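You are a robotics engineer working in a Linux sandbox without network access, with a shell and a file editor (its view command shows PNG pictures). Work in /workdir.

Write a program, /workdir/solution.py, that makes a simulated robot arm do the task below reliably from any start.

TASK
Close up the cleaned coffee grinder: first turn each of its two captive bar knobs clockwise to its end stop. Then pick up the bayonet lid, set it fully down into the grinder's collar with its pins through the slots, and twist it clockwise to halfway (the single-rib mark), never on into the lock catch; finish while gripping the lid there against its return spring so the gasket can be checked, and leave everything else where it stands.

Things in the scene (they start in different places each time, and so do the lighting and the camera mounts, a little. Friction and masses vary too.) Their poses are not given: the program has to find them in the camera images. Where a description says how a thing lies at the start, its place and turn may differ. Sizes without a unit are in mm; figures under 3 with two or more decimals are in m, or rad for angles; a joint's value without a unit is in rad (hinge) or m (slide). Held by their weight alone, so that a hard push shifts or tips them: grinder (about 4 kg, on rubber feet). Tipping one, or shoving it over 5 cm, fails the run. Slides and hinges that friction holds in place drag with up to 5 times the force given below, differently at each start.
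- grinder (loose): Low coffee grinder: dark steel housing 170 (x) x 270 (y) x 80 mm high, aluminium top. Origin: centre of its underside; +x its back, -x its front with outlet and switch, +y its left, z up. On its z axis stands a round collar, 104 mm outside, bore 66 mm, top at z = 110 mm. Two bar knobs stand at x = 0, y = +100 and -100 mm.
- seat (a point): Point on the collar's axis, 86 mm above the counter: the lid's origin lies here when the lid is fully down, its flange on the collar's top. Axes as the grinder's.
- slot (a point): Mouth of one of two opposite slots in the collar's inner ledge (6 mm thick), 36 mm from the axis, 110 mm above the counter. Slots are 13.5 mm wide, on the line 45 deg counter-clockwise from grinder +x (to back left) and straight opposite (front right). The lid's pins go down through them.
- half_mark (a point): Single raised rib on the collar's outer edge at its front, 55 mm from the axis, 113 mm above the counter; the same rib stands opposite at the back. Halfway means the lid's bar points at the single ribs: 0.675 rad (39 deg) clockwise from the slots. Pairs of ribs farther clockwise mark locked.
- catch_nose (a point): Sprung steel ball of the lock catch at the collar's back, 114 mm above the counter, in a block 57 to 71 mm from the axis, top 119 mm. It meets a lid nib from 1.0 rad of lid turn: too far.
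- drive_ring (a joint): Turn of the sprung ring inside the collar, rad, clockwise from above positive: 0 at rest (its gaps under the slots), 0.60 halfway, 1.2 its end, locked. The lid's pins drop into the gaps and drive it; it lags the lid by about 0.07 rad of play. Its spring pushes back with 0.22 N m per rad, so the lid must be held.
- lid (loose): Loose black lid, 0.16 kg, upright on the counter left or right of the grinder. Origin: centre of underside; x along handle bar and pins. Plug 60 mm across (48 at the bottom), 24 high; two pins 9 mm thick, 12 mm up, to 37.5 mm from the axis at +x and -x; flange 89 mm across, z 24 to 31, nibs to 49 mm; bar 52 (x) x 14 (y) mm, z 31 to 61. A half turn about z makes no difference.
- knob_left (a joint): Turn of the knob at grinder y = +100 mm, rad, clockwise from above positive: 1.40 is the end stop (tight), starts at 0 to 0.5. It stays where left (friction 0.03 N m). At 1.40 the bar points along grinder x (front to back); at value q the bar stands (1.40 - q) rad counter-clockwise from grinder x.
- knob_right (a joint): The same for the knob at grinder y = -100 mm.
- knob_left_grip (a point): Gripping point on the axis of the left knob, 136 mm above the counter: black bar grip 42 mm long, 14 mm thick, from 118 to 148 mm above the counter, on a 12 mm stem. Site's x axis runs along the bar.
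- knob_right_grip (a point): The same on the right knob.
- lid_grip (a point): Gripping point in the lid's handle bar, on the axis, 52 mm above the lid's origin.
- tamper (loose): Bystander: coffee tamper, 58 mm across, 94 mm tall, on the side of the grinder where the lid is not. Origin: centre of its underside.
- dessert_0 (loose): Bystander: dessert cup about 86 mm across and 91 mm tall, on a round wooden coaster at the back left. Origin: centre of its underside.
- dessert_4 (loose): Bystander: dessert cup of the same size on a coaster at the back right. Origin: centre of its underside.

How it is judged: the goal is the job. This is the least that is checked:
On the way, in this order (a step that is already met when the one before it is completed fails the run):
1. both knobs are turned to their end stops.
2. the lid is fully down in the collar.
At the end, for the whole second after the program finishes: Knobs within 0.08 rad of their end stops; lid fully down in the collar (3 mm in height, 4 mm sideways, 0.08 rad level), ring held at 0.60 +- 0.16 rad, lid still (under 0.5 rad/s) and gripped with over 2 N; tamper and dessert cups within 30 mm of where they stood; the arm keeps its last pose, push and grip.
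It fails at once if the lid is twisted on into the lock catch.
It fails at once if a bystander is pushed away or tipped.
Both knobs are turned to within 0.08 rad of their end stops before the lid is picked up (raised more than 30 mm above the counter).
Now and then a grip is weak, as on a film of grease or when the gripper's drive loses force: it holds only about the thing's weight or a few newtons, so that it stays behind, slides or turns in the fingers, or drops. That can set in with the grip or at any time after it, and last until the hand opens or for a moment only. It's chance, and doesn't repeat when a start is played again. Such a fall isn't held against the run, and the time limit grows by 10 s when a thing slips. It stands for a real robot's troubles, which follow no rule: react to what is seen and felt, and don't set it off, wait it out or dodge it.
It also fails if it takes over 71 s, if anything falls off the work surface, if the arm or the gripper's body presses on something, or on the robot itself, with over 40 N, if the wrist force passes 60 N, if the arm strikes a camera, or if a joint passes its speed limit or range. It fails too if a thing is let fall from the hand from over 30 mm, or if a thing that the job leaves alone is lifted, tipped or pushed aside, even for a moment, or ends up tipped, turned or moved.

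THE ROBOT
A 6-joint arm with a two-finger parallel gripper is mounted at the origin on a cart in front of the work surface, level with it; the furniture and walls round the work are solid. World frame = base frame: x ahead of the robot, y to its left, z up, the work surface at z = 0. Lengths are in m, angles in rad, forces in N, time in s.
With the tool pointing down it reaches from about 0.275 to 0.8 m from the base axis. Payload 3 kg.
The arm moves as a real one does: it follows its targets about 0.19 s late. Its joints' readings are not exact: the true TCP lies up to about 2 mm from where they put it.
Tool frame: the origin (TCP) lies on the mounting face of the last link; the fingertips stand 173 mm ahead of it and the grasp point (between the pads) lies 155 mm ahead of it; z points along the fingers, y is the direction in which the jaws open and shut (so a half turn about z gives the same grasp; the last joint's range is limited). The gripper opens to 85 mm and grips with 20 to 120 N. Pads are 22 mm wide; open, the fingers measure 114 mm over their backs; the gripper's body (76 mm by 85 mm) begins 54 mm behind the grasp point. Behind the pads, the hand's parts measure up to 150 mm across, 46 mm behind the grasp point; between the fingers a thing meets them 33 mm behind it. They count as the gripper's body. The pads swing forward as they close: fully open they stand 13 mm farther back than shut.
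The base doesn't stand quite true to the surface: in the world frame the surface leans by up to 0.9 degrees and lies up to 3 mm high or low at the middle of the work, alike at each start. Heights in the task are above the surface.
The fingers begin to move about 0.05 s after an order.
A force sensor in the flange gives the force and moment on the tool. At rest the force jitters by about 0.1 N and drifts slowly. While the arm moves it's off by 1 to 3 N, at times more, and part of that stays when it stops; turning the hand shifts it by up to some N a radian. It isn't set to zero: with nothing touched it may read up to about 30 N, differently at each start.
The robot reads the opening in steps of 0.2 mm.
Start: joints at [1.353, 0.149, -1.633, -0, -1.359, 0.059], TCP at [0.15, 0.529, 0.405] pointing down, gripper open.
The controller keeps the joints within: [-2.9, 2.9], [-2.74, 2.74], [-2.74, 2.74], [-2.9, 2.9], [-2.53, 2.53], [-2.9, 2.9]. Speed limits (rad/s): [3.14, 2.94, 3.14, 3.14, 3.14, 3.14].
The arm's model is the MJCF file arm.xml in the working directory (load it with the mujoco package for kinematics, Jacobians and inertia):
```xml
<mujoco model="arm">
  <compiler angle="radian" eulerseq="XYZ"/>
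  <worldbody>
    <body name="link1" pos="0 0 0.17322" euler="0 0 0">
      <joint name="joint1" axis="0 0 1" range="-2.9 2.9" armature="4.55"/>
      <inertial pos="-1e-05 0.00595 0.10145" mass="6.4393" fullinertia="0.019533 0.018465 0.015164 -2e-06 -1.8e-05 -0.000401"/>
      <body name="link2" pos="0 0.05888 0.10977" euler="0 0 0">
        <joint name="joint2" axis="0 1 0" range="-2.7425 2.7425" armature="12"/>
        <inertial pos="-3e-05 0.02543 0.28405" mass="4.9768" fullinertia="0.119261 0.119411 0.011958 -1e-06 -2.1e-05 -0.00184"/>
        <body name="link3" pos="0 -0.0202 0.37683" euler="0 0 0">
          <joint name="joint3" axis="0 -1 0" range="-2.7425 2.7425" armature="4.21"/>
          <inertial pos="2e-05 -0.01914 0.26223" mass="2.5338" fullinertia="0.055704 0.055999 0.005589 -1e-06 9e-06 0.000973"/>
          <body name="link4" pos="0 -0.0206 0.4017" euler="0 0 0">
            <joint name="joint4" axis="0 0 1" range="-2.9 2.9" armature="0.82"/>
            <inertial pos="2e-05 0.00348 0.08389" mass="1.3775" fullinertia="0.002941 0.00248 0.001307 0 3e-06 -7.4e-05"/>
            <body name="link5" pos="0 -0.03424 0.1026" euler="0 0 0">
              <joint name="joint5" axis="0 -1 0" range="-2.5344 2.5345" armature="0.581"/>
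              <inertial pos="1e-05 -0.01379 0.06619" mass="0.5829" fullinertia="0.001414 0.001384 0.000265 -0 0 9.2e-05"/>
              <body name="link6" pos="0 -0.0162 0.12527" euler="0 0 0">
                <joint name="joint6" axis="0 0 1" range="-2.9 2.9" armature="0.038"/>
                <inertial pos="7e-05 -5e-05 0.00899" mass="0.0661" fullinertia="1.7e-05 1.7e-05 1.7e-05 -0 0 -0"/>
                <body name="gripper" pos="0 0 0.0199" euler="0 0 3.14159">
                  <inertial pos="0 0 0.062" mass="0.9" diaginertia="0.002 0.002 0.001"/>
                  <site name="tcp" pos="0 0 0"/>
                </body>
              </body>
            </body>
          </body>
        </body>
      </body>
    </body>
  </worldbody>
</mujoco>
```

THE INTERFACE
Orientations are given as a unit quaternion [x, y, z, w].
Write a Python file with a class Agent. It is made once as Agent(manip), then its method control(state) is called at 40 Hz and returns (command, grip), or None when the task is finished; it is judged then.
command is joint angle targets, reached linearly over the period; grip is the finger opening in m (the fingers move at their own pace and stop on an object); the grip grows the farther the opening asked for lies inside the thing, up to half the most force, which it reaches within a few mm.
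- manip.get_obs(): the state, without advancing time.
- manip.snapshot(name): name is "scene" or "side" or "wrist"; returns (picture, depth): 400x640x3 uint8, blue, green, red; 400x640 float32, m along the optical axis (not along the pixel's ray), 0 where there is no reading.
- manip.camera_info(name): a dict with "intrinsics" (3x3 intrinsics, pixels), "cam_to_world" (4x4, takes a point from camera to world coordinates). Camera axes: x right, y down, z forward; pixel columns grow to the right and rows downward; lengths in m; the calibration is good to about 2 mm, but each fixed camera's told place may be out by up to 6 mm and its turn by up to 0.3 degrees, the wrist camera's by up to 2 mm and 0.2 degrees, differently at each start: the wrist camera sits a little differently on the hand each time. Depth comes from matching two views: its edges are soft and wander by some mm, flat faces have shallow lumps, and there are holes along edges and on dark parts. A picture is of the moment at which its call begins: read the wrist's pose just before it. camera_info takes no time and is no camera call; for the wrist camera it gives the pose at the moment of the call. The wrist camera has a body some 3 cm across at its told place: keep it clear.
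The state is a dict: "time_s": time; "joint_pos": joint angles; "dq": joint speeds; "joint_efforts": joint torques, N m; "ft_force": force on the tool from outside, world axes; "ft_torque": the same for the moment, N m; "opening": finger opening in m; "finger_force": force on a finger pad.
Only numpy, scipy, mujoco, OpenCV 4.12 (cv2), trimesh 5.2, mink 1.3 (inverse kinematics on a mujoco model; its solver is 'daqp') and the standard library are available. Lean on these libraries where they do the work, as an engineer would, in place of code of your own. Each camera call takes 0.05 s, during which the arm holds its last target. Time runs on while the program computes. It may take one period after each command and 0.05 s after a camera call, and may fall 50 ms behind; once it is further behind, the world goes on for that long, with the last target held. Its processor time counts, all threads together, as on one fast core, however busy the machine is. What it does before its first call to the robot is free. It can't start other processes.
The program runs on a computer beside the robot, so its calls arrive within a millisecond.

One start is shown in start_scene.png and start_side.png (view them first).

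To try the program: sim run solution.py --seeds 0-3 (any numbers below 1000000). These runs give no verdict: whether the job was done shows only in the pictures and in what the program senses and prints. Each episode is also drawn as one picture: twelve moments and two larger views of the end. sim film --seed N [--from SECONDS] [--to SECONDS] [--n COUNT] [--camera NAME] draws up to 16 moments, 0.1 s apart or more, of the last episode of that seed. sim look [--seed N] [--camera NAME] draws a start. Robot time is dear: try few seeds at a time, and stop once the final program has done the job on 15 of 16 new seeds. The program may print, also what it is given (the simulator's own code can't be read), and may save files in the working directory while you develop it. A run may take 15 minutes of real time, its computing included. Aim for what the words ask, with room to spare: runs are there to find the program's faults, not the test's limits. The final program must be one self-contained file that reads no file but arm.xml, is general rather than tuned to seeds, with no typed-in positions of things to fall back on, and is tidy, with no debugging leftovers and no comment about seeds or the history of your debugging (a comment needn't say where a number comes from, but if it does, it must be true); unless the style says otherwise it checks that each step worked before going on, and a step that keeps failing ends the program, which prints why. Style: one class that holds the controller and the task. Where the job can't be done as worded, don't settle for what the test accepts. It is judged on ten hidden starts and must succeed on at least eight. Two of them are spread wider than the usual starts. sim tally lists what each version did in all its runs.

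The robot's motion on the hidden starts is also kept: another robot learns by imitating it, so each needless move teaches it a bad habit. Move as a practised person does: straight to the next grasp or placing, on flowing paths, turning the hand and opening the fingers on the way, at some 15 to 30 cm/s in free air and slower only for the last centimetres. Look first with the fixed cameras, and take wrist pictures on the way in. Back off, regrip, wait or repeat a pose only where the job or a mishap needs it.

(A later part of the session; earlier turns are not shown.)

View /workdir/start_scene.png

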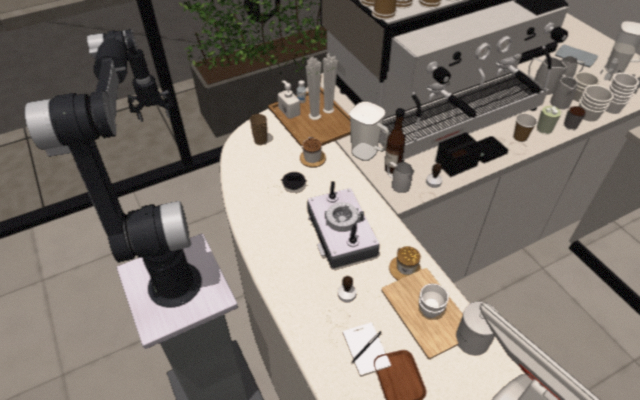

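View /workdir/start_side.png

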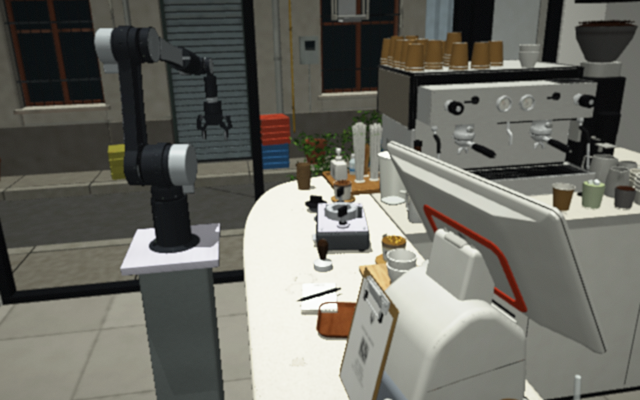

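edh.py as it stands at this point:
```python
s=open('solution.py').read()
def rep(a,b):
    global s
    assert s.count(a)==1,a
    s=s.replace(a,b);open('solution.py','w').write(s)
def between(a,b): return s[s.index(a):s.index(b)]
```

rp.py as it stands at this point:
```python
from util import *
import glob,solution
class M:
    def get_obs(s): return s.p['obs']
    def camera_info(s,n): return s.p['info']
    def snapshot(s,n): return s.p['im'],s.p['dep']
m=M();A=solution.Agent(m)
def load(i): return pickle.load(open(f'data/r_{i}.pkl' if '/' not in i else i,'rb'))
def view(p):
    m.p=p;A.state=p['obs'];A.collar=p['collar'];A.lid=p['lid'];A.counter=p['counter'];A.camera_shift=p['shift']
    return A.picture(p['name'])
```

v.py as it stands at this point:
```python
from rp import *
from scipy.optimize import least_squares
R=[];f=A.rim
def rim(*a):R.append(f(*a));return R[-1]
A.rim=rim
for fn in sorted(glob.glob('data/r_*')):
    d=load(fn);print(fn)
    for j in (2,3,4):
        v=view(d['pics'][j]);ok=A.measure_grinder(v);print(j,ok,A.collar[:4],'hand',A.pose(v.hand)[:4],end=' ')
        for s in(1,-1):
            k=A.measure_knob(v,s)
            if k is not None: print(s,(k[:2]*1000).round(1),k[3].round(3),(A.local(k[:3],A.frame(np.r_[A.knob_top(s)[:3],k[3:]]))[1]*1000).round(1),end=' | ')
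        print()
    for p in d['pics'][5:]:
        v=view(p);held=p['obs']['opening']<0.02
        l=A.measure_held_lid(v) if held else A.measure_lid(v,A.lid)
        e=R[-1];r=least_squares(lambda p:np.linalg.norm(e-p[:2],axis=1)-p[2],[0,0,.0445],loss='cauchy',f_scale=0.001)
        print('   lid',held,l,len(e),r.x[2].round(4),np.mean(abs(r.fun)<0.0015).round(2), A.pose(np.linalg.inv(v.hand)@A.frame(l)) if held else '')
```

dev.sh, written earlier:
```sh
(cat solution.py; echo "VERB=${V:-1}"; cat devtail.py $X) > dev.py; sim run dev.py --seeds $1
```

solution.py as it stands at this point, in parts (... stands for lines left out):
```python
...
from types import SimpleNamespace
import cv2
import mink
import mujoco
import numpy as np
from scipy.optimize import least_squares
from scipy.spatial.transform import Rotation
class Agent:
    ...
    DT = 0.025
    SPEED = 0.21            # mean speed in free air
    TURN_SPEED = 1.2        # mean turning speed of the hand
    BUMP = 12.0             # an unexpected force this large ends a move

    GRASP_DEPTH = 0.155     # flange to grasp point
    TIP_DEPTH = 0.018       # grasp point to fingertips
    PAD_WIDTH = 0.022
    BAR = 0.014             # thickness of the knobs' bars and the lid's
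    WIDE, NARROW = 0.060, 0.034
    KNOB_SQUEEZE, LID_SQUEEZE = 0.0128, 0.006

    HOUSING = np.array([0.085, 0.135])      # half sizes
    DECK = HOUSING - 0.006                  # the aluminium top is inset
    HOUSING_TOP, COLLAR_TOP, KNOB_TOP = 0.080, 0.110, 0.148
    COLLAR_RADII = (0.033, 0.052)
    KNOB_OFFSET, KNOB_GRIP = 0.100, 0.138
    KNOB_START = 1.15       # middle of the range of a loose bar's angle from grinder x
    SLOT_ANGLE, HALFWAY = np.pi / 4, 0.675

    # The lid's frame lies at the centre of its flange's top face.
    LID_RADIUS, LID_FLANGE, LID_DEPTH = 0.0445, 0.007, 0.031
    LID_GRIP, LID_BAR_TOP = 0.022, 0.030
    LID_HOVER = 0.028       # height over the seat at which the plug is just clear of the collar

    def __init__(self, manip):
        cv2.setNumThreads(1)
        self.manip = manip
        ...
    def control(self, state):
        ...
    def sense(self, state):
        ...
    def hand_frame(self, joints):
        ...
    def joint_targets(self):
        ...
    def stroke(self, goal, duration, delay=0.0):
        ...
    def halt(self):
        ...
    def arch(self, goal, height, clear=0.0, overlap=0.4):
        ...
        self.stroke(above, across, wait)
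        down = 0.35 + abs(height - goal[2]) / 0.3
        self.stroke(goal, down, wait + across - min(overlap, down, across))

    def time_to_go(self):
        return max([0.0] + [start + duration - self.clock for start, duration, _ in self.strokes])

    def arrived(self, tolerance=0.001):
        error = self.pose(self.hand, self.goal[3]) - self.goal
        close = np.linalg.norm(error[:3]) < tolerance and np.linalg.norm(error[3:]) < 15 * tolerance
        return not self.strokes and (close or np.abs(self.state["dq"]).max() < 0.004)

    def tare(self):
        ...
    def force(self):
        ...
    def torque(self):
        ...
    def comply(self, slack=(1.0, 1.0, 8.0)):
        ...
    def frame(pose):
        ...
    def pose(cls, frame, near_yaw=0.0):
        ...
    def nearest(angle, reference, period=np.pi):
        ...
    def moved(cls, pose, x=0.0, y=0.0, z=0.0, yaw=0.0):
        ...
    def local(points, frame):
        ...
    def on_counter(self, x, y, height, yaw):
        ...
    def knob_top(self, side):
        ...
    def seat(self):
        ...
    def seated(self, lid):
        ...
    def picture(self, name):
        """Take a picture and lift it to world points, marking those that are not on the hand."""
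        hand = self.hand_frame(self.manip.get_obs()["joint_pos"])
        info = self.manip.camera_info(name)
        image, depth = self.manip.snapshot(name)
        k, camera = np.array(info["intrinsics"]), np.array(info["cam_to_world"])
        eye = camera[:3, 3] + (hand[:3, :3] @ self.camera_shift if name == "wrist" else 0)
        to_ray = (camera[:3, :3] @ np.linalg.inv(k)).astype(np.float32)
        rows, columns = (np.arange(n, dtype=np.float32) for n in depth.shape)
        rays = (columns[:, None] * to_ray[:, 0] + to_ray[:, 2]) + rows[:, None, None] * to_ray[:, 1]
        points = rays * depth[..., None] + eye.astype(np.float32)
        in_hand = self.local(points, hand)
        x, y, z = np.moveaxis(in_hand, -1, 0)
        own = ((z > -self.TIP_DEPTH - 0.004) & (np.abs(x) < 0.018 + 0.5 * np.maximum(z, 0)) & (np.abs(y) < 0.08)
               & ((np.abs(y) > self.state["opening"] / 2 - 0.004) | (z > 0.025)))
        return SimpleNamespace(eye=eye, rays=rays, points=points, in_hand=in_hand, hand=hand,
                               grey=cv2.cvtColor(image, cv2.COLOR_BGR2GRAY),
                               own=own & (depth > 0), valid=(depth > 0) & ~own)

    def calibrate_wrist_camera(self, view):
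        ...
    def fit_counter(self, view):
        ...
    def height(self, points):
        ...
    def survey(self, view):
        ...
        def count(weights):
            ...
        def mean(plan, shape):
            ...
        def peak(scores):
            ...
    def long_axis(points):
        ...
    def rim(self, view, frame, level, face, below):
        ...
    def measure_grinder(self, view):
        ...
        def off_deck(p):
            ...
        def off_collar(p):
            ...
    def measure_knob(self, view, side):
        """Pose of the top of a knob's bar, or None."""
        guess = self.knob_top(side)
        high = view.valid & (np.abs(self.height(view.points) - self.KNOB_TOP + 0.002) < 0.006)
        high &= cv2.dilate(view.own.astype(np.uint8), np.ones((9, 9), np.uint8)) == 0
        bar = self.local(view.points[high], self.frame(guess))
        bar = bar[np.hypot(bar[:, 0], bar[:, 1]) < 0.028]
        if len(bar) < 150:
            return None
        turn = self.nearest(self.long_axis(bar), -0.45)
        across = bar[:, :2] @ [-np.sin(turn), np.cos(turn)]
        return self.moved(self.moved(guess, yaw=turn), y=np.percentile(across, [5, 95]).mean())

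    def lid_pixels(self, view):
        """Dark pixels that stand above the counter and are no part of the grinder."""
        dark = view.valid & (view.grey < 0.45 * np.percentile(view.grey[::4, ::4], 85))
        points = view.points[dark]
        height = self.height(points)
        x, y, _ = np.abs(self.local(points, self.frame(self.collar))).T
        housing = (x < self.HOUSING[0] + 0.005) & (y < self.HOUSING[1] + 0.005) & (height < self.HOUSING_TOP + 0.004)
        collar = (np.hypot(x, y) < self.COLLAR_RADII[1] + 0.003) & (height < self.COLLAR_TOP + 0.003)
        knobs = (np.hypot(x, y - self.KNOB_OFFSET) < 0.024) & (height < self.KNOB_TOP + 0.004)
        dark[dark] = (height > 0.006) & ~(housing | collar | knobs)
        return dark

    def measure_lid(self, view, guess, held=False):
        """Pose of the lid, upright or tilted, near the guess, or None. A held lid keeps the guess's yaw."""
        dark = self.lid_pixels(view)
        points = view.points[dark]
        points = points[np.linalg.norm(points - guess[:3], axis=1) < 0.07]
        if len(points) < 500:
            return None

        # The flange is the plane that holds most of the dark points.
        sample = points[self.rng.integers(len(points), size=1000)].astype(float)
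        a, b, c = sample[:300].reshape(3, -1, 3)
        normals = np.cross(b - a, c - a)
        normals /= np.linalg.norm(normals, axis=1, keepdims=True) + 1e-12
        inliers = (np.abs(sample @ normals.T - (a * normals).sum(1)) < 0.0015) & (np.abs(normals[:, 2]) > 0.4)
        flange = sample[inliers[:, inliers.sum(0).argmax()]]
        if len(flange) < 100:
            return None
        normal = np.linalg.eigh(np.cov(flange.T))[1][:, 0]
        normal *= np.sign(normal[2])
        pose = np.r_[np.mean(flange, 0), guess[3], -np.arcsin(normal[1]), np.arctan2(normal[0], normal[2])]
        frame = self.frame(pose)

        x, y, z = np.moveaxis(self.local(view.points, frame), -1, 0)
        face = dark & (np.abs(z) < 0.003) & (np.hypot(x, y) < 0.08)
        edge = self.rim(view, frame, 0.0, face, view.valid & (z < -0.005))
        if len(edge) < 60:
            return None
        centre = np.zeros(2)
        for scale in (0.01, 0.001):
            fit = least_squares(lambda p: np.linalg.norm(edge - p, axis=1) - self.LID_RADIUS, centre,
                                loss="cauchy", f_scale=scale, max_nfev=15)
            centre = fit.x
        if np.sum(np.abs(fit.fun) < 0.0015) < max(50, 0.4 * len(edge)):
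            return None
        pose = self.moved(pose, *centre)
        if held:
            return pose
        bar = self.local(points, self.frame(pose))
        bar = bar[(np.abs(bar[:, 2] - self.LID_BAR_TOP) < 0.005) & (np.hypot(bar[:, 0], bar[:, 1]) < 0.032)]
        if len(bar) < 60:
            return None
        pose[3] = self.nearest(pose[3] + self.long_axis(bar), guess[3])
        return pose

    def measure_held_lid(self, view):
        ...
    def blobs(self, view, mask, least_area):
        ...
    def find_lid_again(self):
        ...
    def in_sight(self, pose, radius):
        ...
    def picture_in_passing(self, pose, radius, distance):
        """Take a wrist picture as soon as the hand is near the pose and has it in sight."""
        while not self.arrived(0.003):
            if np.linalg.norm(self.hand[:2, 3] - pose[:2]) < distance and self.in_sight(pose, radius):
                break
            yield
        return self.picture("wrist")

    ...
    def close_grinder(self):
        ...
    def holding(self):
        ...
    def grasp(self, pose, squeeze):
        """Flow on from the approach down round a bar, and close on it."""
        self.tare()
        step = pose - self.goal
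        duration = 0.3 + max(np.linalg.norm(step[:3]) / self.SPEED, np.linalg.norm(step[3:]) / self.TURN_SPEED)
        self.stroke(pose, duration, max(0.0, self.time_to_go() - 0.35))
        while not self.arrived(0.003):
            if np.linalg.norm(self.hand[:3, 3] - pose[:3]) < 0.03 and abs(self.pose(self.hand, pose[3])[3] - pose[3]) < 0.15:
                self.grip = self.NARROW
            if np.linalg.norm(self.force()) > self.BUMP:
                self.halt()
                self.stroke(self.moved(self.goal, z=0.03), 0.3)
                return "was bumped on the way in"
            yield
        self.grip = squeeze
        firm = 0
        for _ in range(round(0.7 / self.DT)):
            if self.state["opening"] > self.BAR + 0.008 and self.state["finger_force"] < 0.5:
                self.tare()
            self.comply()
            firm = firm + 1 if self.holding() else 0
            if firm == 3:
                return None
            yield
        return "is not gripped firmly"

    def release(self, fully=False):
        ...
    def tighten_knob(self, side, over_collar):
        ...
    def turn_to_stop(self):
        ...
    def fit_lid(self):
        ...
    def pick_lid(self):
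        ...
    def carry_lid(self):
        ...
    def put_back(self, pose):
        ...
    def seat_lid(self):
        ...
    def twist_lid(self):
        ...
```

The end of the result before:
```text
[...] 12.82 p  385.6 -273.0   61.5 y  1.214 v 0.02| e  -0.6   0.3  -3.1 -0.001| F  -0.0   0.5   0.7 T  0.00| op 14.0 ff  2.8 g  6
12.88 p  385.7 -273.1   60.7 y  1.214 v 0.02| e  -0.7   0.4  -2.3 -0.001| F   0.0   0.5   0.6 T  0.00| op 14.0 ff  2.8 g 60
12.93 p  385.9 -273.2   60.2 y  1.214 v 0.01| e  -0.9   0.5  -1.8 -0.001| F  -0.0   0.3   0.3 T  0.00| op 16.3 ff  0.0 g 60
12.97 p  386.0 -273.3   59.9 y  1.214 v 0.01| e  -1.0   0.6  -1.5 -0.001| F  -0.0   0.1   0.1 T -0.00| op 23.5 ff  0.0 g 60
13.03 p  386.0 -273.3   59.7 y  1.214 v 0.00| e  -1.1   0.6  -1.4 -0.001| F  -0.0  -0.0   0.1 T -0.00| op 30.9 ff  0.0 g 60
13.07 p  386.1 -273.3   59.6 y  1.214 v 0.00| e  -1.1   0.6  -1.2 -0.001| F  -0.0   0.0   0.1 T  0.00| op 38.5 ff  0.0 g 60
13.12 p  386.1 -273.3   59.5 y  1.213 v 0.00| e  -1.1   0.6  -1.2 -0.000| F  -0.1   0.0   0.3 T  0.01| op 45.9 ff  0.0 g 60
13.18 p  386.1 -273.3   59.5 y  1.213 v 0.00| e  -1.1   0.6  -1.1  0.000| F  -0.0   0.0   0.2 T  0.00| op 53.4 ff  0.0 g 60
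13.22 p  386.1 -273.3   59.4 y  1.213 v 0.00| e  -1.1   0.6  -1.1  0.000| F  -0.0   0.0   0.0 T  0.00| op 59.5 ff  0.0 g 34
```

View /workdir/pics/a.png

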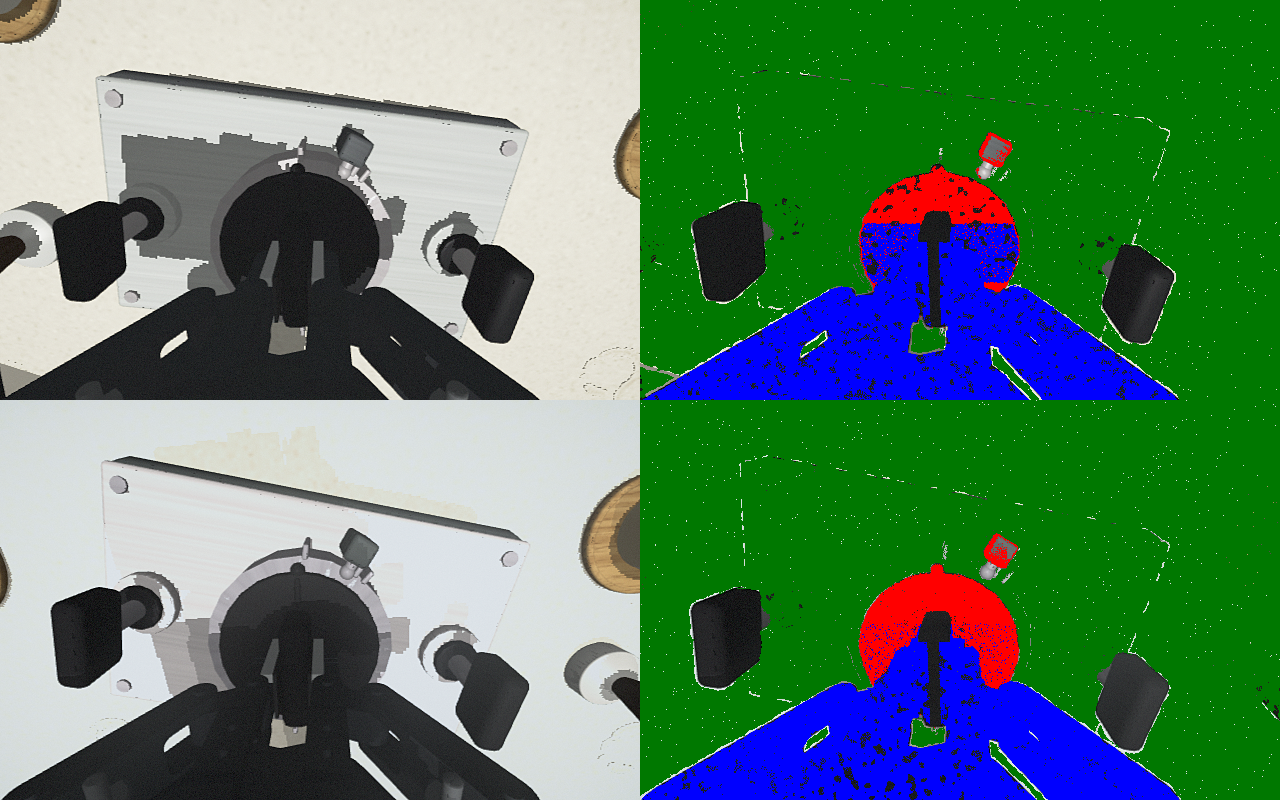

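```bash
cd /workdir; python - <<'E'
from edh import *
rep("z > -self.TIP_DEPTH - 0.004","z > -self.TIP_DEPTH - 0.002")
rep("LID_RADIUS, LID_FLANGE, LID_DEPTH = 0.0445, 0.007, 0.031","LID_RADIUS = 0.043      # of that face, as it shows in depth pictures\n    LID_FLANGE, LID_DEPTH = 0.007, 0.031")
rep(between("        centre = np.zeros(2)\n","        pose = self.moved(pose, *centre)"),'''
        def off_flange(p):
            return np.linalg.norm(edge - p[..., None, :], axis=-1) - self.LID_RADIUS

        trials = np.mgrid[-10:11, -10:11].reshape(2, -1).T * 0.003
        centre = trials[np.minimum(np.abs(off_flange(trials)), 0.004).sum(1).argmin()]
        centre = least_squares(off_flange, centre, loss="cauchy", f_scale=0.001, max_nfev=15).x
        x, y = (edge[np.abs(off_flange(centre)) < 0.0015] - centre).T
        if len(x) < 0.3 * len(edge) or len(np.unique(np.arctan2(y, x) // 0.1)) < 20:
            return None
''')
E
cat > x1.py <<'E'
_C=Agent
class Agent(_C):
    def grasp(s,pose,sq):
        g=super().grasp(pose,sq);todo=[0.045,0.02,0.003] if sq>0.01 else []
        side=np.sign(s.local(pose[:3],s.frame(s.collar))[1])
        def look(tag):
            v=s.picture('wrist');k=_B.measure_knob(s,v,side);F=s.frame(np.r_[s.knob_top(side)[:3],pose[3:]])
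            print('     ',tag,'knob',None if k is None else (s.local(k[:3],F)[1]*1e3).round(1),'hand',(s.local(v.hand[:3,3],F)[:2]*1e3).round(1),'goal',(s.local(pose[:3],F)[1]*1e3).round(1))
        while True:
            try: next(g)
            except StopIteration as e:
                if sq>0.01: look('grip')
                return e.value
            if todo and s.hand[2,3]-pose[2]<todo[0]: look(todo.pop(0))
            yield
    def fit_lid(s):
        yield
E
mkdir -p data/old; cp data/r_* data/old; X=x1.py bash dev.sh 3-5 | grep -v -e survey -e drawn -e measure_knob
```

```text
seed 3: ran (11.1 s, 0.17 s of it while the program computed)
  peaks (forces smoothed over 0.04 s; joint_speed as a share of its limit): {'wrist_N': 17.45, 'joint_speed': 0.63}
  printed:
    2.95 measure_grinder True [ 0.5577  0.0319  0.1113  0.0549 -0.0099  0.0063] 21ms
          0.045 knob -1.0 hand [5.2 1.8] goal -0.4
          0.02 knob -1.1 hand [ 1.7 -2. ] goal -0.4
          0.003 knob -1.1 hand [-0.4 -3. ] goal -0.4
          grip knob -0.9 hand [ 0.1 -0.9] goal -0.4
    4.05 grasp None rel [0.0009 0.0999 0.0289 1.3443] F [-2.8 10.8 13.7] T 0.04 op 0.0134 ff 32
    5.70 turn_to_stop None rel [ 0.0025  0.0971  0.0289 -0.01  ] F [10.  -7.2  9.4] T 0.28 op 0.0134 ff 32
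    6.67 measure_grinder True [ 0.5584  0.0297  0.1112  0.0522 -0.0084  0.0065] 15ms
          0.045 knob 0.6 hand [3.4 0.3] goal 0.4
          0.02 knob 0.4 hand [1.5 1.1] goal 0.4
          0.003 knob 0.4 hand [0.4 0.8] goal 0.4
          grip knob 0.4 hand [0.4 0.4] goal 0.4
    8.12 grasp None rel [-0.0003 -0.0995  0.0286  1.1627] F [ 3.8 11.3 11. ] T 0.02 op 0.0134 ff 32
    9.62 turn_to_stop None rel [ 0.0006 -0.1013  0.0287 -0.0098] F [ 6.6 -7.9  8.3] T 0.33 op 0.0134 ff 32
    Both knobs are at their stops and the lid is seated and held at halfway.
    data/r_555_539.pkl [ 0.0003 -0.0004  0.    ]
seed 4: ran (11.62 s, 0.17 s of it while the program computed)
  peaks (forces smoothed over 0.04 s; joint_speed as a share of its limit): {'wrist_N': 20.67, 'joint_speed': 0.49}
  printed:
    3.83 measure_grinder True [ 0.6098 -0.0028  0.1067 -0.2478 -0.0103  0.006 ] 19ms
          0.045 knob -0.5 hand [-1.5  5.3] goal 0.3
          0.02 knob -0.6 hand [-0.8  2.2] goal 0.3
          0.003 knob -0.6 hand [-0.2  0.1] goal 0.3
          grip knob -0.3 hand [-0.1 -0.3] goal 0.3
    4.90 grasp None rel [ 0.0002 -0.1002  0.029   1.2369] F [-0.4  0.1  4.6] T -0.12 op 0.0136 ff 34
    6.40 turn_to_stop None rel [ 0.0004 -0.1006  0.029   0.0007] F [ 0.3 -2.1  5.4] T 0.34 op 0.0136 ff 33
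    7.40 measure_grinder True [ 0.6106 -0.0031  0.1068 -0.2434 -0.0087  0.0061] 12ms
          0.045 knob -0.6 hand [-4.7 -6.3] goal -0.5
          0.02 knob -0.4 hand [-2.  -2.4] goal -0.5
          0.003 knob -0.4 hand [-0.7 -1. ] goal -0.5
          grip knob -0.3 hand [ 0.4 -0.3] goal -0.5
    8.72 grasp None rel [0.0004 0.1002 0.0288 1.0794] F [-6.3  5.4 10.1] T 0.05 op 0.0136 ff 34
    10.15 turn_to_stop None rel [ 0.0003  0.1001  0.0287 -0.0112] F [-2.4 -8.7 20.5] T 0.26 op 0.0136 ff 35
    Both knobs are at their stops and the lid is seated and held at halfway.
    data/r_595_1361.pkl [ 0.0005 -0.0005  0.    ]
seed 5: ran (11.45 s, 0.17 s of it while the program computed)
  peaks (forces smoothed over 0.04 s; joint_speed as a share of its limit): {'wrist_N': 36.46, 'joint_speed': 0.5}
  printed:
    3.25 measure_grinder True [ 0.4725  0.08    0.1089 -0.1296 -0.01    0.0043] 15ms
          0.045 knob -0.6 hand [5.4 0.1] goal -0.1
          0.02 knob -0.8 hand [ 2.  -1.1] goal -0.1
          0.003 knob -0.9 hand [ 0. -1.] goal -0.1
          grip knob -0.7 hand [-0.3 -0.7] goal -0.1
    4.30 grasp None rel [ 0.0006 -0.1005  0.0289  1.2288] F [-0.1 12.1 12.5] T -0.06 op 0.0136 ff 33
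    5.80 turn_to_stop None rel [ 0.0004 -0.1005  0.0288  0.0003] F [-3.   4.8 19.3] T -0.22 op 0.0136 ff 34
    6.78 measure_grinder True [ 0.4736  0.08    0.1088 -0.1228 -0.0092  0.0044] 11ms
          0.045 knob -0.1 hand [-4.9 -4.6] goal -0.5
          0.02 knob 0.0 hand [-3.9 -4. ] goal -0.5
          0.003 knob 0.0 hand [-1.7 -2.5] goal -0.5
          grip knob 0.2 hand [0.2 0.2] goal -0.5
    8.30 grasp None rel [-0.0002  0.1002  0.0286  1.3657] F [-11.7  14.4  20.7] T 0.10 op 0.0136 ff 34
    9.97 turn_to_stop None rel [-0.0008  0.1002  0.0288 -0.0133] F [ 6.4 -2.5 11.5] T -0.18 op 0.0136 ff 34
    Both knobs are at their stops and the lid is seated and held at halfway.
    data/r_470_243.pkl [-0.0008 -0.      0.    ]
3 run
```

```bash
cd /workdir; python - <<'E'
from edh import *
rep(between("        turn = self.nearest(self.long_axis(bar), -0.45)","    def lid_pixels"),'''        turn = self.nearest(self.long_axis(bar), -0.45)
        c, s = np.cos(turn), np.sin(turn)
        low, high = np.percentile(bar[:, :2] @ [[c, -s], [s, c]], [1, 99], axis=0)
        x, y = (low + high) / 2
        whole = high[0] - low[0] > self.KNOB_LENGTH - 0.005
        return self.moved(self.moved(guess, yaw=turn), x if whole else 0.0, y)

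''')
rep("KNOB_OFFSET, KNOB_GRIP = 0.100, 0.138","KNOB_OFFSET, KNOB_LENGTH, KNOB_GRIP = 0.100, 0.042, 0.138")
rep("""        high = view.valid & (np.abs(self.height(view.points) - self.KNOB_TOP + 0.002) < 0.006)
        high &= cv2.dilate(view.own.astype(np.uint8), np.ones((9, 9), np.uint8)) == 0
        bar = self.local(view.points[high],""","""        top = view.valid & (np.abs(self.height(view.points) - self.KNOB_TOP + 0.002) < 0.006)
        top &= cv2.dilate(view.own.astype(np.uint8), np.ones((9, 9), np.uint8)) == 0
        bar = self.local(view.points[top],""")
rep("= 0.0128, 0.006","= 0.0133, 0.006")
rep("""        while not self.arrived(0.003):
            if np.linalg.norm(self.hand[:3, 3] - pose[:3]) < 0.03 and abs(self.pose(self.hand, pose[3])[3] - pose[3]) < 0.15:
""","""        while not self.arrived(0.0012):
            error = self.pose(self.hand, pose[3]) - pose
            if np.linalg.norm(error[:3]) < 0.02 and abs(error[3]) < 0.15:
""")
rep(between("    def arrived(","        return not self.strokes and"),'''    def arrived(self, tolerance):
        """Whether the hand has come to rest or is within the tolerance sideways; height counts less."""
        error = (self.pose(self.hand, self.goal[3]) - self.goal) * [1, 1, 0.3, 0.03, 0.03, 0.03]
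        close = np.linalg.norm(error) < tolerance
''')
E
cat > v.py <<'E'
from rp import *
for fn in sorted(glob.glob('data/old/r_*')):
    d=load(fn);print(fn)
    A.measure_grinder(view(d['pics'][3]));C=A.collar.copy()
    for j in (2,4):
        v=view(d['pics'][j])
        if j==2:A.measure_grinder(v)
        else: A.collar=C
        s=np.sign(A.local(v.hand[:3,3],A.frame(C))[1]);k=A.measure_knob(v,s);g=A.knob_top(s);A.collar=C;F=A.frame(np.r_[A.knob_top(s)[:3],k[3:]])
        print('  ',j,s,(A.local(k[:3],F)[:2]*1000).round(1),(A.local(g[:3],F)[:2]*1000).round(1))
    for p in d['pics'][5:]:
        v=view(p);held=p['obs']['opening']<0.02
        l=A.measure_held_lid(v) if held else A.measure_lid(v,A.lid)
        print('      lid',l if l is None or not held else A.pose(np.linalg.inv(v.hand)@A.frame(l)))
E
python v.py
```

```text
data/old/r_470_243.pkl
   2 -1.0 [0.7 1. ] [-0.7  1.2]
   4 1.0 [0.6 0.3] [0. 0.]
      lid [ 0.4131  0.3566  0.0272 -0.1645 -0.0117 -0.    ]
      lid [ 0.0028 -0.0001 -0.0228  0.0001 -0.0005  0.0074]
      lid [ 0.0034 -0.0003 -0.0229 -0.     -0.001   0.0006]
      lid [ 0.0035 -0.0002 -0.0228  0.      0.003   0.0008]
      lid [ 0.0035 -0.0001 -0.0229  0.      0.001   0.0003]
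data/old/r_535_158.pkl
   2 -1.0 [0.2 1.1] [-0.7  1.2]
   4 1.0 [0.3 0. ] [0. 0.]
      lid [ 0.4135  0.3438  0.029  -0.1639 -0.0055  0.008 ]
      lid [ 0.4135  0.344   0.0285 -0.16   -0.0056  0.0067]
      lid [ 0.4133  0.3438  0.0285 -0.1708 -0.0031  0.0043]
      lid [ 0.0024 -0.0002 -0.0233  0.     -0.      0.0021]
      lid [ 0.003  -0.0003 -0.0233  0.0001  0.0034  0.0037]
      lid [ 0.003  -0.0001 -0.0232  0.      0.0027  0.0002]
      lid [ 0.0029  0.0001 -0.0232  0.0001  0.0009  0.0049]
data/old/r_555_539.pkl
   2 1.0 [0.1 1. ] [2.  1.4]
   4 -1.0 [-0.2  0.4] [0. 0.]
      lid [ 0.3839 -0.2718  0.0361  1.2133 -0.0103  0.0028]
      lid [ 0.3863 -0.2721  0.0353  1.22   -0.0133  0.0069]
      lid [ 0.002  -0.0001 -0.0213 -0.     -0.0005 -0.0001]
      lid [ 0.0026 -0.0001 -0.0213 -0.0001 -0.006  -0.0044]
      lid [ 0.0027 -0.0003 -0.0213 -0.0001 -0.0013 -0.0106]
      lid [ 0.0028 -0.0003 -0.0214 -0.0001 -0.0047 -0.0104]
data/old/r_595_1361.pkl
   2 -1.0 [0.7 1.2] [-0.4  1.1]
   4 1.0 [ 0.7 -0.2] [0. 0.]
      lid [ 0.4303  0.3935  0.025   0.2447 -0.0066  0.0154]
      lid [ 0.0022 -0.0002 -0.0228  0.      0.0006 -0.0018]
      lid [ 0.0028 -0.0001 -0.0228 -0.     -0.003   0.0004]
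      lid [ 0.0028 -0.     -0.0228 -0.0001  0.0006 -0.0065]
      lid [ 0.0027 -0.0001 -0.0229 -0.0001 -0.0009 -0.0129]
data/old/r_630_574.pkl
   2 1.0 [0.2 0.7] [1.1 1.7]
   4 -1.0 [-1.5  0.9] [0. 0.]
      lid [ 0.4365 -0.1739  0.0338  1.3347 -0.0097  0.0067]
      lid [ 0.0009  0.0001 -0.0232 -0.     -0.002   0.0003]
      lid [ 0.0015 -0.0002 -0.0232 -0.     -0.0047 -0.0037]
      lid [ 0.0014 -0.0002 -0.0233 -0.0001 -0.0036 -0.0081]
      lid [ 0.0015 -0.0002 -0.0233 -0.     -0.0036 -0.0043]
data/old/r_630_604.pkl
   2 -1.0 [-0.1  1.7] [-1.5  1.6]
   4 1.0 [ 0.6 -0.1] [0. 0.]
      lid [ 0.4773  0.2726  0.0294  0.5471 -0.0025  0.007 ]
      lid [ 0.0002 -0.0003 -0.0246  0.      0.0038  0.0054]
      lid [ 0.0009 -0.     -0.0247 -0.0001 -0.0048 -0.0115]
data/old/r_660_045.pkl
   2 1.0 [1.1 1.5] [1.6 2.5]
   4 -1.0 [0.2 0.6] [0. 0.]
      lid [ 0.4608 -0.2662  0.0345  0.6109 -0.0118  0.0022]
      lid [ 0.0006 -0.     -0.0243  0.     -0.0018  0.0026]
      lid [ 0.0013 -0.0001 -0.0242 -0.0001 -0.0079 -0.0016]
      lid [ 0.0014 -0.0002 -0.0244 -0.     -0.0076 -0.0019]
      lid [ 0.0013 -0.0002 -0.0243 -0.     -0.0045 -0.0028]
```

```bash
cd /workdir; cat >> devtail.py <<'E'
    def measure_held_lid(s,v):
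        l=super().measure_held_lid(v)
        print('   held',None if l is None else (s.pose(np.linalg.inv(v.hand)@s.frame(l))*1e3).round(1),None if l is None else (s.pose(np.linalg.inv(s.frame(s.seat()))@s.frame(l))*1e3).round(1))
        return l
E
V=0 bash dev.sh 5,7,8,9,10,11 | grep -v drawn
```

```text
seed 5: ran (18.96 s, 0.18 s of it while the program computed)
  peaks (forces smoothed over 0.04 s; joint_speed as a share of its limit): {'wrist_N': 21.59, 'joint_speed': 0.5}
  printed:
    5.81 turn_to_stop None rel [ 0.0015 -0.1002  0.029  -0.0022] F [14.9 -4.5 15.4] T -0.21 op 0.0138 ff 21
    10.11 turn_to_stop None rel [-0.0001  0.1007  0.0283 -0.0133] F [ 12.  -20.6  13.1] T -0.21 op 0.0138 ff 22
       held [  0.7  -0.1 -22.7  -0.   -0.4  -3.8] [  21.1   42.6   76.  -139.6    6.5   -1.2]
       held [  1.2  -0.2 -22.6  -0.   -1.5  -0.9] [ 0.6 -0.2  0.   0.1 -1.6 -0.7]
    16.36 seat_lid None rel [-0.0004 -0.0005  0.0297  0.7855] F [-0.9  0.9  5.2] T 0.01 op 0.0130 ff 60
       held [  1.3  -0.1 -22.7  -0.1  -0.7  -7.2] [   0.5   -1.1   -0.1 -661.3   -5.4   -5.6]
    17.61 twist_lid None rel [-0.0002 -0.0004  0.0296  0.119 ] F [2.6 2.4 9.6] T -0.11 op 0.0130 ff 60
    Both knobs are at their stops and the lid is seated and held at halfway.
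    data/r_470_243.pkl [-0.0008 -0.      0.    ]
seed 7: ran (18.73 s, 0.18 s of it while the program computed)
  peaks (forces smoothed over 0.04 s; joint_speed as a share of its limit): {'wrist_N': 17.89, 'joint_speed': 0.53}
  printed:
    6.08 turn_to_stop None rel [ 0.0018 -0.1002  0.0288 -0.0073] F [ 6.8 -4.3  9.2] T 0.09 op 0.0136 ff 20
    10.38 turn_to_stop None rel [ 0.      0.1     0.0282 -0.014 ] F [-0.7 -0.8 17.2] T -0.01 op 0.0138 ff 22
       held [  0.6  -0.1 -22.9  -0.    0.1  -0.5] [ -12.4   58.4   75.8 -255.2    7.1   -4.2]
       held [  1.2  -0.2 -22.9  -0.   -3.6  -2.2] [ 0.6 -0.2  0.   0.1 -3.7 -2.1]
    16.13 seat_lid None rel [-0.0004 -0.0004  0.03    0.7856] F [-1.   1.4  4.4] T 0.01 op 0.0130 ff 60
       held [  1.1  -0.1 -23.   -0.1  -0.9  -7.4] [   0.4   -1.2   -0.1 -661.2   -6.2   -5.4]
    17.38 twist_lid None rel [-0.0001 -0.0005  0.0299  0.1193] F [-1.4 -0.7  7.9] T 0.11 op 0.0130 ff 61
    Both knobs are at their stops and the lid is seated and held at halfway.
    data/r_595_319.pkl [ 0.0007 -0.001   0.    ]
seed 8: ran (21.1 s, 0.17 s of it while the program computed)
  peaks (forces smoothed over 0.04 s; joint_speed as a share of its limit): {'wrist_N': 21.23, 'joint_speed': 0.48}
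  printed:
    6.78 turn_to_stop None rel [ 0.0013 -0.1     0.0283  0.0002] F [ 0.9 -7.7 13.4] T 0.13 op 0.0138 ff 20
    10.65 turn_to_stop None rel [ 0.0002  0.1006  0.0283 -0.0212] F [ -0.6 -10.5  13.1] T 0.28 op 0.0138 ff 25
       held [  1.3  -0.2 -23.6   0.    2.4   3.2] [ 10.5  39.7  75.2 -76.9   9.3  -1.8]
       held [  2.   -0.1 -23.5  -0.   -4.    0.6] [ 0.7 -0.2  0.2  0.1 -4.1  0.7]
    18.50 seat_lid None rel [-0.0009 -0.0009  0.0307  0.7855] F [-0.4  1.4  5. ] T 0.02 op 0.0130 ff 60
       held [  2.    0.2 -23.7  -0.1  -1.   -8.4] [   0.7   -1.4   -0.  -661.9   -6.7   -6.5]
    19.75 twist_lid None rel [-0.0005 -0.0009  0.0307  0.1184] F [-2.2  6.6  8.3] T 0.18 op 0.0130 ff 61
    Both knobs are at their stops and the lid is seated and held at halfway.
    data/r_605_031.pkl [ 0.0009 -0.0011  0.    ]
seed 9: ran (18.28 s, 0.18 s of it while the program computed)
  peaks (forces smoothed over 0.04 s; joint_speed as a share of its limit): {'wrist_N': 17.38, 'joint_speed': 0.62}
  printed:
    5.73 turn_to_stop None rel [ 0.0007  0.0973  0.0292 -0.0059] F [ 2.7 -1.4  6.2] T 0.45 op 0.0136 ff 19
    9.56 turn_to_stop None rel [-0.0003 -0.1008  0.029  -0.0068] F [ 3.3 -5.4 13.3] T 0.46 op 0.0138 ff 20
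       held [  0.9  -0.3 -23.   -0.   -0.7  -2.9] [-59.8  -3.2  76.1 134.8  -4.2   6.1]
       held [  1.6  -0.3 -23.    0.   -0.1   2. ] [ 0.8 -0.2  0.3  0.3 -0.1  2. ]
    15.71 seat_lid None rel [-0.0006 -0.0005  0.0303  0.7857] F [-1.2  1.2  5.2] T -0.02 op 0.0130 ff 61
       held [  1.5  -0.3 -23.1  -0.   -1.   -3.3] [   0.3   -1.3    0.1 -662.1   -3.2   -2.1]
    16.93 twist_lid None rel [-0.0004 -0.0006  0.0302  0.1169] F [-2.1 -0.7  9. ] T 0.34 op 0.0130 ff 62
    Both knobs are at their stops and the lid is seated and held at halfway.
    data/r_575_584.pkl [0.0006 0.0002 0.    ]
seed 10: ran (18.08 s, 0.16 s of it while the program computed)
  peaks (forces smoothed over 0.04 s; joint_speed as a share of its limit): {'wrist_N': 15.51, 'joint_speed': 0.61}
  printed:
    6.08 turn_to_stop None rel [ 0.001   0.0977  0.0291 -0.0134] F [ 1.9 -5.3 14.9] T -0.38 op 0.0138 ff 21
    10.23 turn_to_stop None rel [-0.0004 -0.1012  0.0291 -0.0087] F [ 8.6 -5.3 12.5] T -0.59 op 0.0138 ff 20
       held [  0.7  -0.1 -22.6   0.    1.3   4.1] [ -47.   -37.4   79.4 -188.7   -0.    -1.6]
       held [  1.3  -0.2 -22.6   0.1   0.1   6.7] [ 0.7 -0.2  0.4  0.3  0.1  6.8]
    15.48 seat_lid None rel [-0.0005 -0.0004  0.03    0.7856] F [-0.5  0.6  5.1] T 0.02 op 0.0130 ff 61
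       held [  1.3  -0.2 -22.6  -0.    0.1  -1.2] [   0.5   -1.2    0.4 -661.1   -1.3   -1.7]
    16.73 twist_lid None rel [-0.0001 -0.0004  0.03    0.1193] F [ 2.8 -4.4  8.6] T -0.23 op 0.0130 ff 62
    Both knobs are at their stops and the lid is seated and held at halfway.
    data/r_640_395.pkl [ 0.0019 -0.0017  0.    ]
seed 11: ran (19.97 s, 0.17 s of it while the program computed)
  peaks (forces smoothed over 0.04 s; joint_speed as a share of its limit): {'wrist_N': 23.74, 'joint_speed': 0.5}
  printed:
    6.80 turn_to_stop None rel [ 0.0017 -0.1     0.0281 -0.0145] F [  2.7 -10.3   5.8] T 0.35 op 0.0138 ff 26
    10.82 turn_to_stop None rel [-0.0008  0.1006  0.0287 -0.0088] F [ 3.2 -2.8 10.8] T 0.29 op 0.0138 ff 20
       held [  1.7  -0.1 -22.3  -0.    1.4  -1.3] [13.3 43.3 77.7 86.5  2.3  3.1]
       held [  2.3  -0.  -22.2  -0.   -4.5  -0.1] [ 0.5 -0.2  0.3  0.4 -4.8  0.3]
    17.38 seat_lid None rel [-0.0011 -0.0013  0.0295  0.7858] F [-0.5  0.7  4.8] T -0.00 op 0.0130 ff 60
       held [  2.3  -0.1 -22.4  -0.1  -0.6  -4.5] [   0.3   -1.7    0.  -662.1   -3.8   -3.3]
    18.62 twist_lid None rel [-0.0009 -0.0012  0.0294  0.1182] F [-2.8  5.6 11.9] T 0.20 op 0.0130 ff 61
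    Both knobs are at their stops and the lid is seated and held at halfway.
    data/r_455_888.pkl [0.0023 0.0001 0.    ]
6 run
```

```bash
cd /workdir; cat > x2.py <<'E'
_C=Agent
FAULTS={'470_243':('knob','twist'),'595_319':('drop',0.19),'605_031':('drop',0.12),'575_584':('drop',0.05),'640_395':('drop',0.008),'455_888':('carry',)}
class Agent(_C):
    _weak=False;_done=();_ph=None;_drop=0
    def turn_to_stop(s):
        s._ph=('knob',s.state['time_s']);return (yield from super().turn_to_stop())
    def twist_lid(s):
        s._ph=('twist',s.state['time_s']);return (yield from super().twist_lid())
    def carry_lid(s):
        s._ph=('carry',s.state['time_s']+0.5);return (yield from super().carry_lid())
    def control(s,st):
        r=super().control(st)
        if r is None or s._ph is None: return r
        F=FAULTS.get(s._id,());q,g=r;t=st['time_s']
        if s._ph[0] in F and s._ph[0] not in s._done and t>s._ph[1]+0.75:
            s._done+=(s._ph[0],);s._weak=True;print('INJECT',s._ph[0],t)
        if 'drop' in F and not s._done and s._ph[0]=='carry' and t>s._ph[1]+0.3 and np.linalg.norm(s.hand[:2,3]-s.collar[:2])<F[1]:
            s._done=('drop',);s._drop=t+0.15;print('INJECT drop',t)
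        if g>0.03: s._weak=False
        if s._weak: g=st['opening']-0.00006
        if t<s._drop: g=max(g,0.016)
        return q,g
E
X=x2.py V=1 bash dev.sh 5,7,8,9,10,11 | grep -v -e survey -e measure_grinder -e measure_knob
```

```text
seed 5: ran (19.15 s, 0.17 s of it while the program computed)
  peaks (forces smoothed over 0.04 s; joint_speed as a share of its limit): {'wrist_N': 21.76, 'joint_speed': 0.5}
  printed:
    4.28 grasp None rel [ 0.0011 -0.0992  0.029   1.2288] F [ 0.3 14.8 14. ] T -0.09 op 0.0138 ff 20
    INJECT knob 5.05
    5.83 turn_to_stop None rel [ 0.0015 -0.1003  0.029  -0.0075] F [14.5 -4.3 15.1] T -0.20 op 0.0138 ff 17
    8.38 grasp None rel [-0.0006  0.1004  0.0284  1.3557] F [-3.4  3.8  6.6] T 0.08 op 0.0138 ff 20
    10.12 turn_to_stop None rel [-0.0006  0.1003  0.0284 -0.0255] F [  9.9 -10.9  11.1] T -0.16 op 0.0138 ff 28
    11.35 measure_lid [ 0.4132  0.3566  0.0273 -0.1911 -0.0144  0.0046]  19ms
    13.03 grasp None rel [-0.094   0.2681 -0.0571 -0.0682] F [-0.  -0.2 14.4] T 0.01 op 0.0130 ff 62
    14.80 measure_lid [ 0.4644  0.1258  0.1917  0.5254 -0.014   0.0176]  15ms
       held [  0.9  -0.2 -22.4   0.1   0.7   6.6] [  20.1   41.3   76.3 -136.2    4.4   13.5]
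    16.55 measure_lid [ 0.4743  0.0805  0.1158  0.6619 -0.0142  0.0052]  23ms
       held [  1.6  -0.1 -22.5   0.   -3.4   3.7] [ 0.7 -0.2 -0.   0.1 -3.4  3.8]
    16.55 seat_lid None rel [-0.0006 -0.0006  0.0295  0.7855] F [-1.   0.4  5.6] T 0.02 op 0.0130 ff 60
    INJECT twist 17.325
    17.73 measure_lid [ 0.4747  0.0797  0.1158  0.0004 -0.0084  0.005 ]  12ms
       held [  1.5  -0.1 -22.4   0.    0.7   1.1] [   0.5   -1.1    0.  -661.3    1.     0.1]
    17.80 twist_lid None rel [-0.0004 -0.0005  0.0294  0.119 ] F [3.2 1.5 7.3] T -0.14 op 0.0134 ff 33
    Both knobs are at their stops and the lid is seated and held at halfway.
    data/r_470_243.pkl [-0.0008 -0.      0.    ]
seed 7: ran (18.86 s, 0.18 s of it while the program computed)
  peaks (forces smoothed over 0.04 s; joint_speed as a share of its limit): {'wrist_N': 17.89, 'joint_speed': 0.53}
  printed:
    4.76 grasp None rel [ 0.0011 -0.0986  0.0289  0.9875] F [0.1 0.5 3.1] T -0.02 op 0.0136 ff 18
    6.08 turn_to_stop None rel [ 0.0018 -0.1002  0.0288 -0.0073] F [ 6.8 -4.3  9.2] T 0.09 op 0.0136 ff 20
    8.68 grasp None rel [0.0001 0.1    0.0283 1.38  ] F [-3.8  6.5  7.3] T 0.05 op 0.0138 ff 19
    10.38 turn_to_stop None rel [ 0.      0.1     0.0282 -0.014 ] F [-0.7 -0.8 17.2] T -0.01 op 0.0138 ff 22
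    11.63 measure_lid [ 0.4119  0.1972  0.0304 -0.3261 -0.0055  0.0084]  11ms
    12.86 grasp None rel [-0.1946  0.1249 -0.0563 -0.2554] F [-1.6  0.2 14.8] T -0.01 op 0.0130 ff 62
    INJECT drop 13.8833
    The lid slipped out of the fingers.
    14.76 measure_lid None  12ms
    14.76 measure_lid None  10ms
    15.43 measure_lid None  7ms
    The lid is not where it was expected, or not upright.
    15.91 measure_lid None  11ms
    15.91 measure_lid None  12ms
    The lid is not where it was expected, or not upright.
    16.33 measure_lid None  7ms
    16.33 measure_lid None  11ms
    The lid is not where it was expected, or not upright.
    16.98 measure_lid None  11ms
    16.98 measure_lid None  11ms
    The lid is not where it was expected, or not upright.
    17.41 measure_lid None  7ms
    Giving up: the lid is not where it was expected, or not upright.
    data/r_595_319.pkl [ 0.0007 -0.001   0.    ]
seed 8: ran (18.71 s, 0.36 s of it while the program computed)
  peaks (forces smoothed over 0.04 s; joint_speed as a share of its limit): {'wrist_N': 21.23, 'joint_speed': 0.48}
  printed:
    5.38 grasp None rel [ 0.0012 -0.0993  0.0282  1.1063] F [ 0.9 15.8 12.2] T 0.02 op 0.0138 ff 20
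    6.78 turn_to_stop None rel [ 0.0013 -0.1     0.0283  0.0002] F [ 0.9 -7.7 13.4] T 0.13 op 0.0138 ff 20
    9.30 grasp None rel [0.0002 0.1009 0.0284 0.914 ] F [-4.4  4.9  8.3] T 0.08 op 0.0138 ff 20
    10.65 turn_to_stop None rel [ 0.0002  0.1006  0.0283 -0.0212] F [ -0.6 -10.5  13.1] T 0.28 op 0.0138 ff 25
    12.75 measure_lid [ 0.3782  0.3875  0.0284 -0.5101 -0.0106  0.0048]  15ms
    13.97 grasp None rel [-0.2761  0.4102 -0.0542 -0.3831] F [-0.4 -0.9 17.4] T 0.02 op 0.0130 ff 63
    INJECT drop 16.35
    The lid slipped out of the fingers.
    17.07 measure_lid None  7ms
    17.07 measure_lid None  12ms
    17.07 measure_lid None  7ms
    Giving up: the lid is nowhere to be seen.
    data/r_605_031.pkl [ 0.0009 -0.0011  0.    ]
seed 9: stopped at 14.46 s: the force at the wrist passed 60 N (14.46 s, 0.17 s of it while the program computed)
  peaks (forces smoothed over 0.04 s; joint_speed as a share of its limit): {'wrist_N': 60.12, 'joint_speed': 0.62}
  printed:
    4.33 grasp None rel [0.0005 0.099  0.0291 1.0514] F [0.1 2.4 4.8] T -0.03 op 0.0138 ff 19
    5.72 turn_to_stop None rel [ 0.0012  0.0975  0.029  -0.0067] F [ 2.9 -1.2 13.6] T 0.41 op 0.0136 ff 20
    8.25 grasp None rel [-0.0008 -0.0998  0.029   0.9467] F [0.6 8.7 9.5] T -0.11 op 0.0138 ff 19
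    9.55 turn_to_stop None rel [-0.0005 -0.1007  0.029  -0.0069] F [ 0.9 -4.1  7.7] T 0.42 op 0.0138 ff 19
    11.03 measure_lid [ 0.4323 -0.2961  0.0338  1.7093 -0.0205  0.0066]  19ms
    12.28 grasp None rel [-0.1882 -0.1909 -0.0559  1.538 ] F [ 3.  -1.  15.7] T 0.01 op 0.0130 ff 63
    13.95 measure_lid [ 0.5544 -0.1248  0.1938  1.0921 -0.0139  0.0039]  16ms
       held [  1.   -0.3 -23.   -0.    1.7  -5.1] [-59.6  -3.1  76.1 135.   -1.7   4.4]
    INJECT drop 14.025
seed 10: ran (18.28 s, 0.18 s of it while the program computed)
  peaks (forces smoothed over 0.04 s; joint_speed as a share of its limit): {'wrist_N': 14.59, 'joint_speed': 0.61}
  printed:
    4.58 grasp None rel [0.0003 0.0988 0.0292 1.1236] F [-4.4  1.7  7.2] T 0.12 op 0.0138 ff 20
    6.16 turn_to_stop None rel [ 0.0009  0.0975  0.0292 -0.0287] F [ 3.3 -4.4  7.2] T -0.36 op 0.0138 ff 28
    8.66 grasp None rel [-0.0011 -0.0998  0.0291  1.3234] F [-3.5  8.3 11.7] T 0.03 op 0.0138 ff 20
    10.31 turn_to_stop None rel [-0.0004 -0.1012  0.0291 -0.0142] F [ 6.8 -5.1  8.6] T -0.61 op 0.0138 ff 22
    11.36 measure_lid [ 0.5704 -0.2465  0.031  -0.1103 -0.006   0.004 ]  12ms
    12.38 grasp None rel [-0.0263 -0.2177 -0.0563  0.0934] F [ 0.3  3.4 14.3] T 0.01 op 0.0130 ff 63
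    13.83 measure_lid [ 0.6229 -0.0936  0.1948  0.3965 -0.0048  0.0042]  11ms
       held [  0.6   0.  -22.5   0.    2.2   2.5] [ -46.7  -37.1   79.4 -184.7    1.7   -3. ]
    INJECT drop 14.1583
    14.48 seat_lid slipped out of the fingers rel [-0.0003 -0.0009  0.0592  0.784 ] F [ 0.   0.1 -0.6] T 0.01 op 0.0062 ff 0
    The lid slipped out of the fingers.
    14.91 measure_lid [ 0.6417 -0.038   0.1154  0.5862 -0.0156 -0.0003]  15ms
    15.71 grasp None rel [ 0.0006 -0.0002  0.03    0.7914] F [-0.3  0.9  3.8] T 0.01 op 0.0130 ff 62
    16.86 measure_lid [ 0.6428 -0.0382  0.1153 -0.0809 -0.0139  0.0024]  12ms
       held [  0.8  -0.1 -22.5   0.1   1.6   3.5] [   1.1   -1.5    0.5 -662.2   -6.9    0.4]
    16.93 twist_lid None rel [ 0.0008 -0.0002  0.03    0.1164] F [ 0.6 -3.4  7.6] T -0.24 op 0.0130 ff 63
    Both knobs are at their stops and the lid is seated and held at halfway.
    data/r_640_395.pkl [ 0.0019 -0.0017  0.    ]
seed 11: ran (19.97 s, 0.17 s of it while the program computed)
  peaks (forces smoothed over 0.04 s; joint_speed as a share of its limit): {'wrist_N': 23.74, 'joint_speed': 0.5}
  printed:
    5.45 grasp None rel [ 0.0012 -0.0989  0.0281  0.9298] F [-1.6  0.2  3. ] T 0.13 op 0.0138 ff 20
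    6.80 turn_to_stop None rel [ 0.0017 -0.1     0.0281 -0.0145] F [  2.7 -10.3   5.8] T 0.35 op 0.0138 ff 26
    9.20 grasp None rel [-0.0004  0.1006  0.0287  1.3332] F [-4.7  9.7 12.1] T -0.11 op 0.0138 ff 20
    10.82 turn_to_stop None rel [-0.0008  0.1006  0.0287 -0.0088] F [ 3.2 -2.8 10.8] T 0.29 op 0.0138 ff 20
    12.22 measure_lid [ 0.4111  0.2032  0.0285  1.1293 -0.0141  0.    ]  11ms
    13.68 grasp None rel [-0.1393  0.2931 -0.0559  1.407 ] F [ 1.1  2.4 12.8] T -0.01 op 0.0130 ff 62
    INJECT carry 14.95
    15.62 measure_lid [ 0.4562 -0.0702  0.1947  0.594  -0.0121  0.006 ]  16ms
       held [  1.7  -0.1 -22.2  -0.   -0.3  -3.4] [13.4 43.3 77.7 86.5  0.8  1. ]
    17.38 measure_lid [ 0.4657 -0.1154  0.1177  0.508  -0.0147  0.0028]  11ms
       held [  2.3  -0.1 -22.2  -0.   -2.7  -0.9] [ 0.5 -0.2  0.2  0.4 -3.  -0.5]
    17.38 seat_lid None rel [-0.0011 -0.0013  0.0295  0.7858] F [-0.5  0.7  4.5] T -0.00 op 0.0134 ff 33
    18.55 measure_lid [ 0.4661 -0.1168  0.1174 -0.1544 -0.0175 -0.0095]  16ms
       held [  2.3  -0.1 -22.3  -0.2  -2.5 -14.6] [   0.2   -1.6   -0.  -662.1  -11.5  -10. ]
    18.62 twist_lid None rel [-0.001  -0.0012  0.0293  0.1182] F [-2.6  5.6 11.7] T 0.21 op 0.0134 ff 34
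    Both knobs are at their stops and the lid is seated and held at halfway.
    data/r_455_888.pkl [0.0023 0.0001 0.    ]
seed 5 drawn, picture: /workdir/pics/film_35_5.png
seed 7 drawn, picture: /workdir/pics/film_35_7.png
seed 8 drawn, picture: /workdir/pics/film_35_8.png
seed 9 drawn, picture: /workdir/pics/film_35_9.png
seed 10 drawn, picture: /workdir/pics/film_35_10.png
seed 11 drawn, picture: /workdir/pics/film_35_11.png
6 run
```

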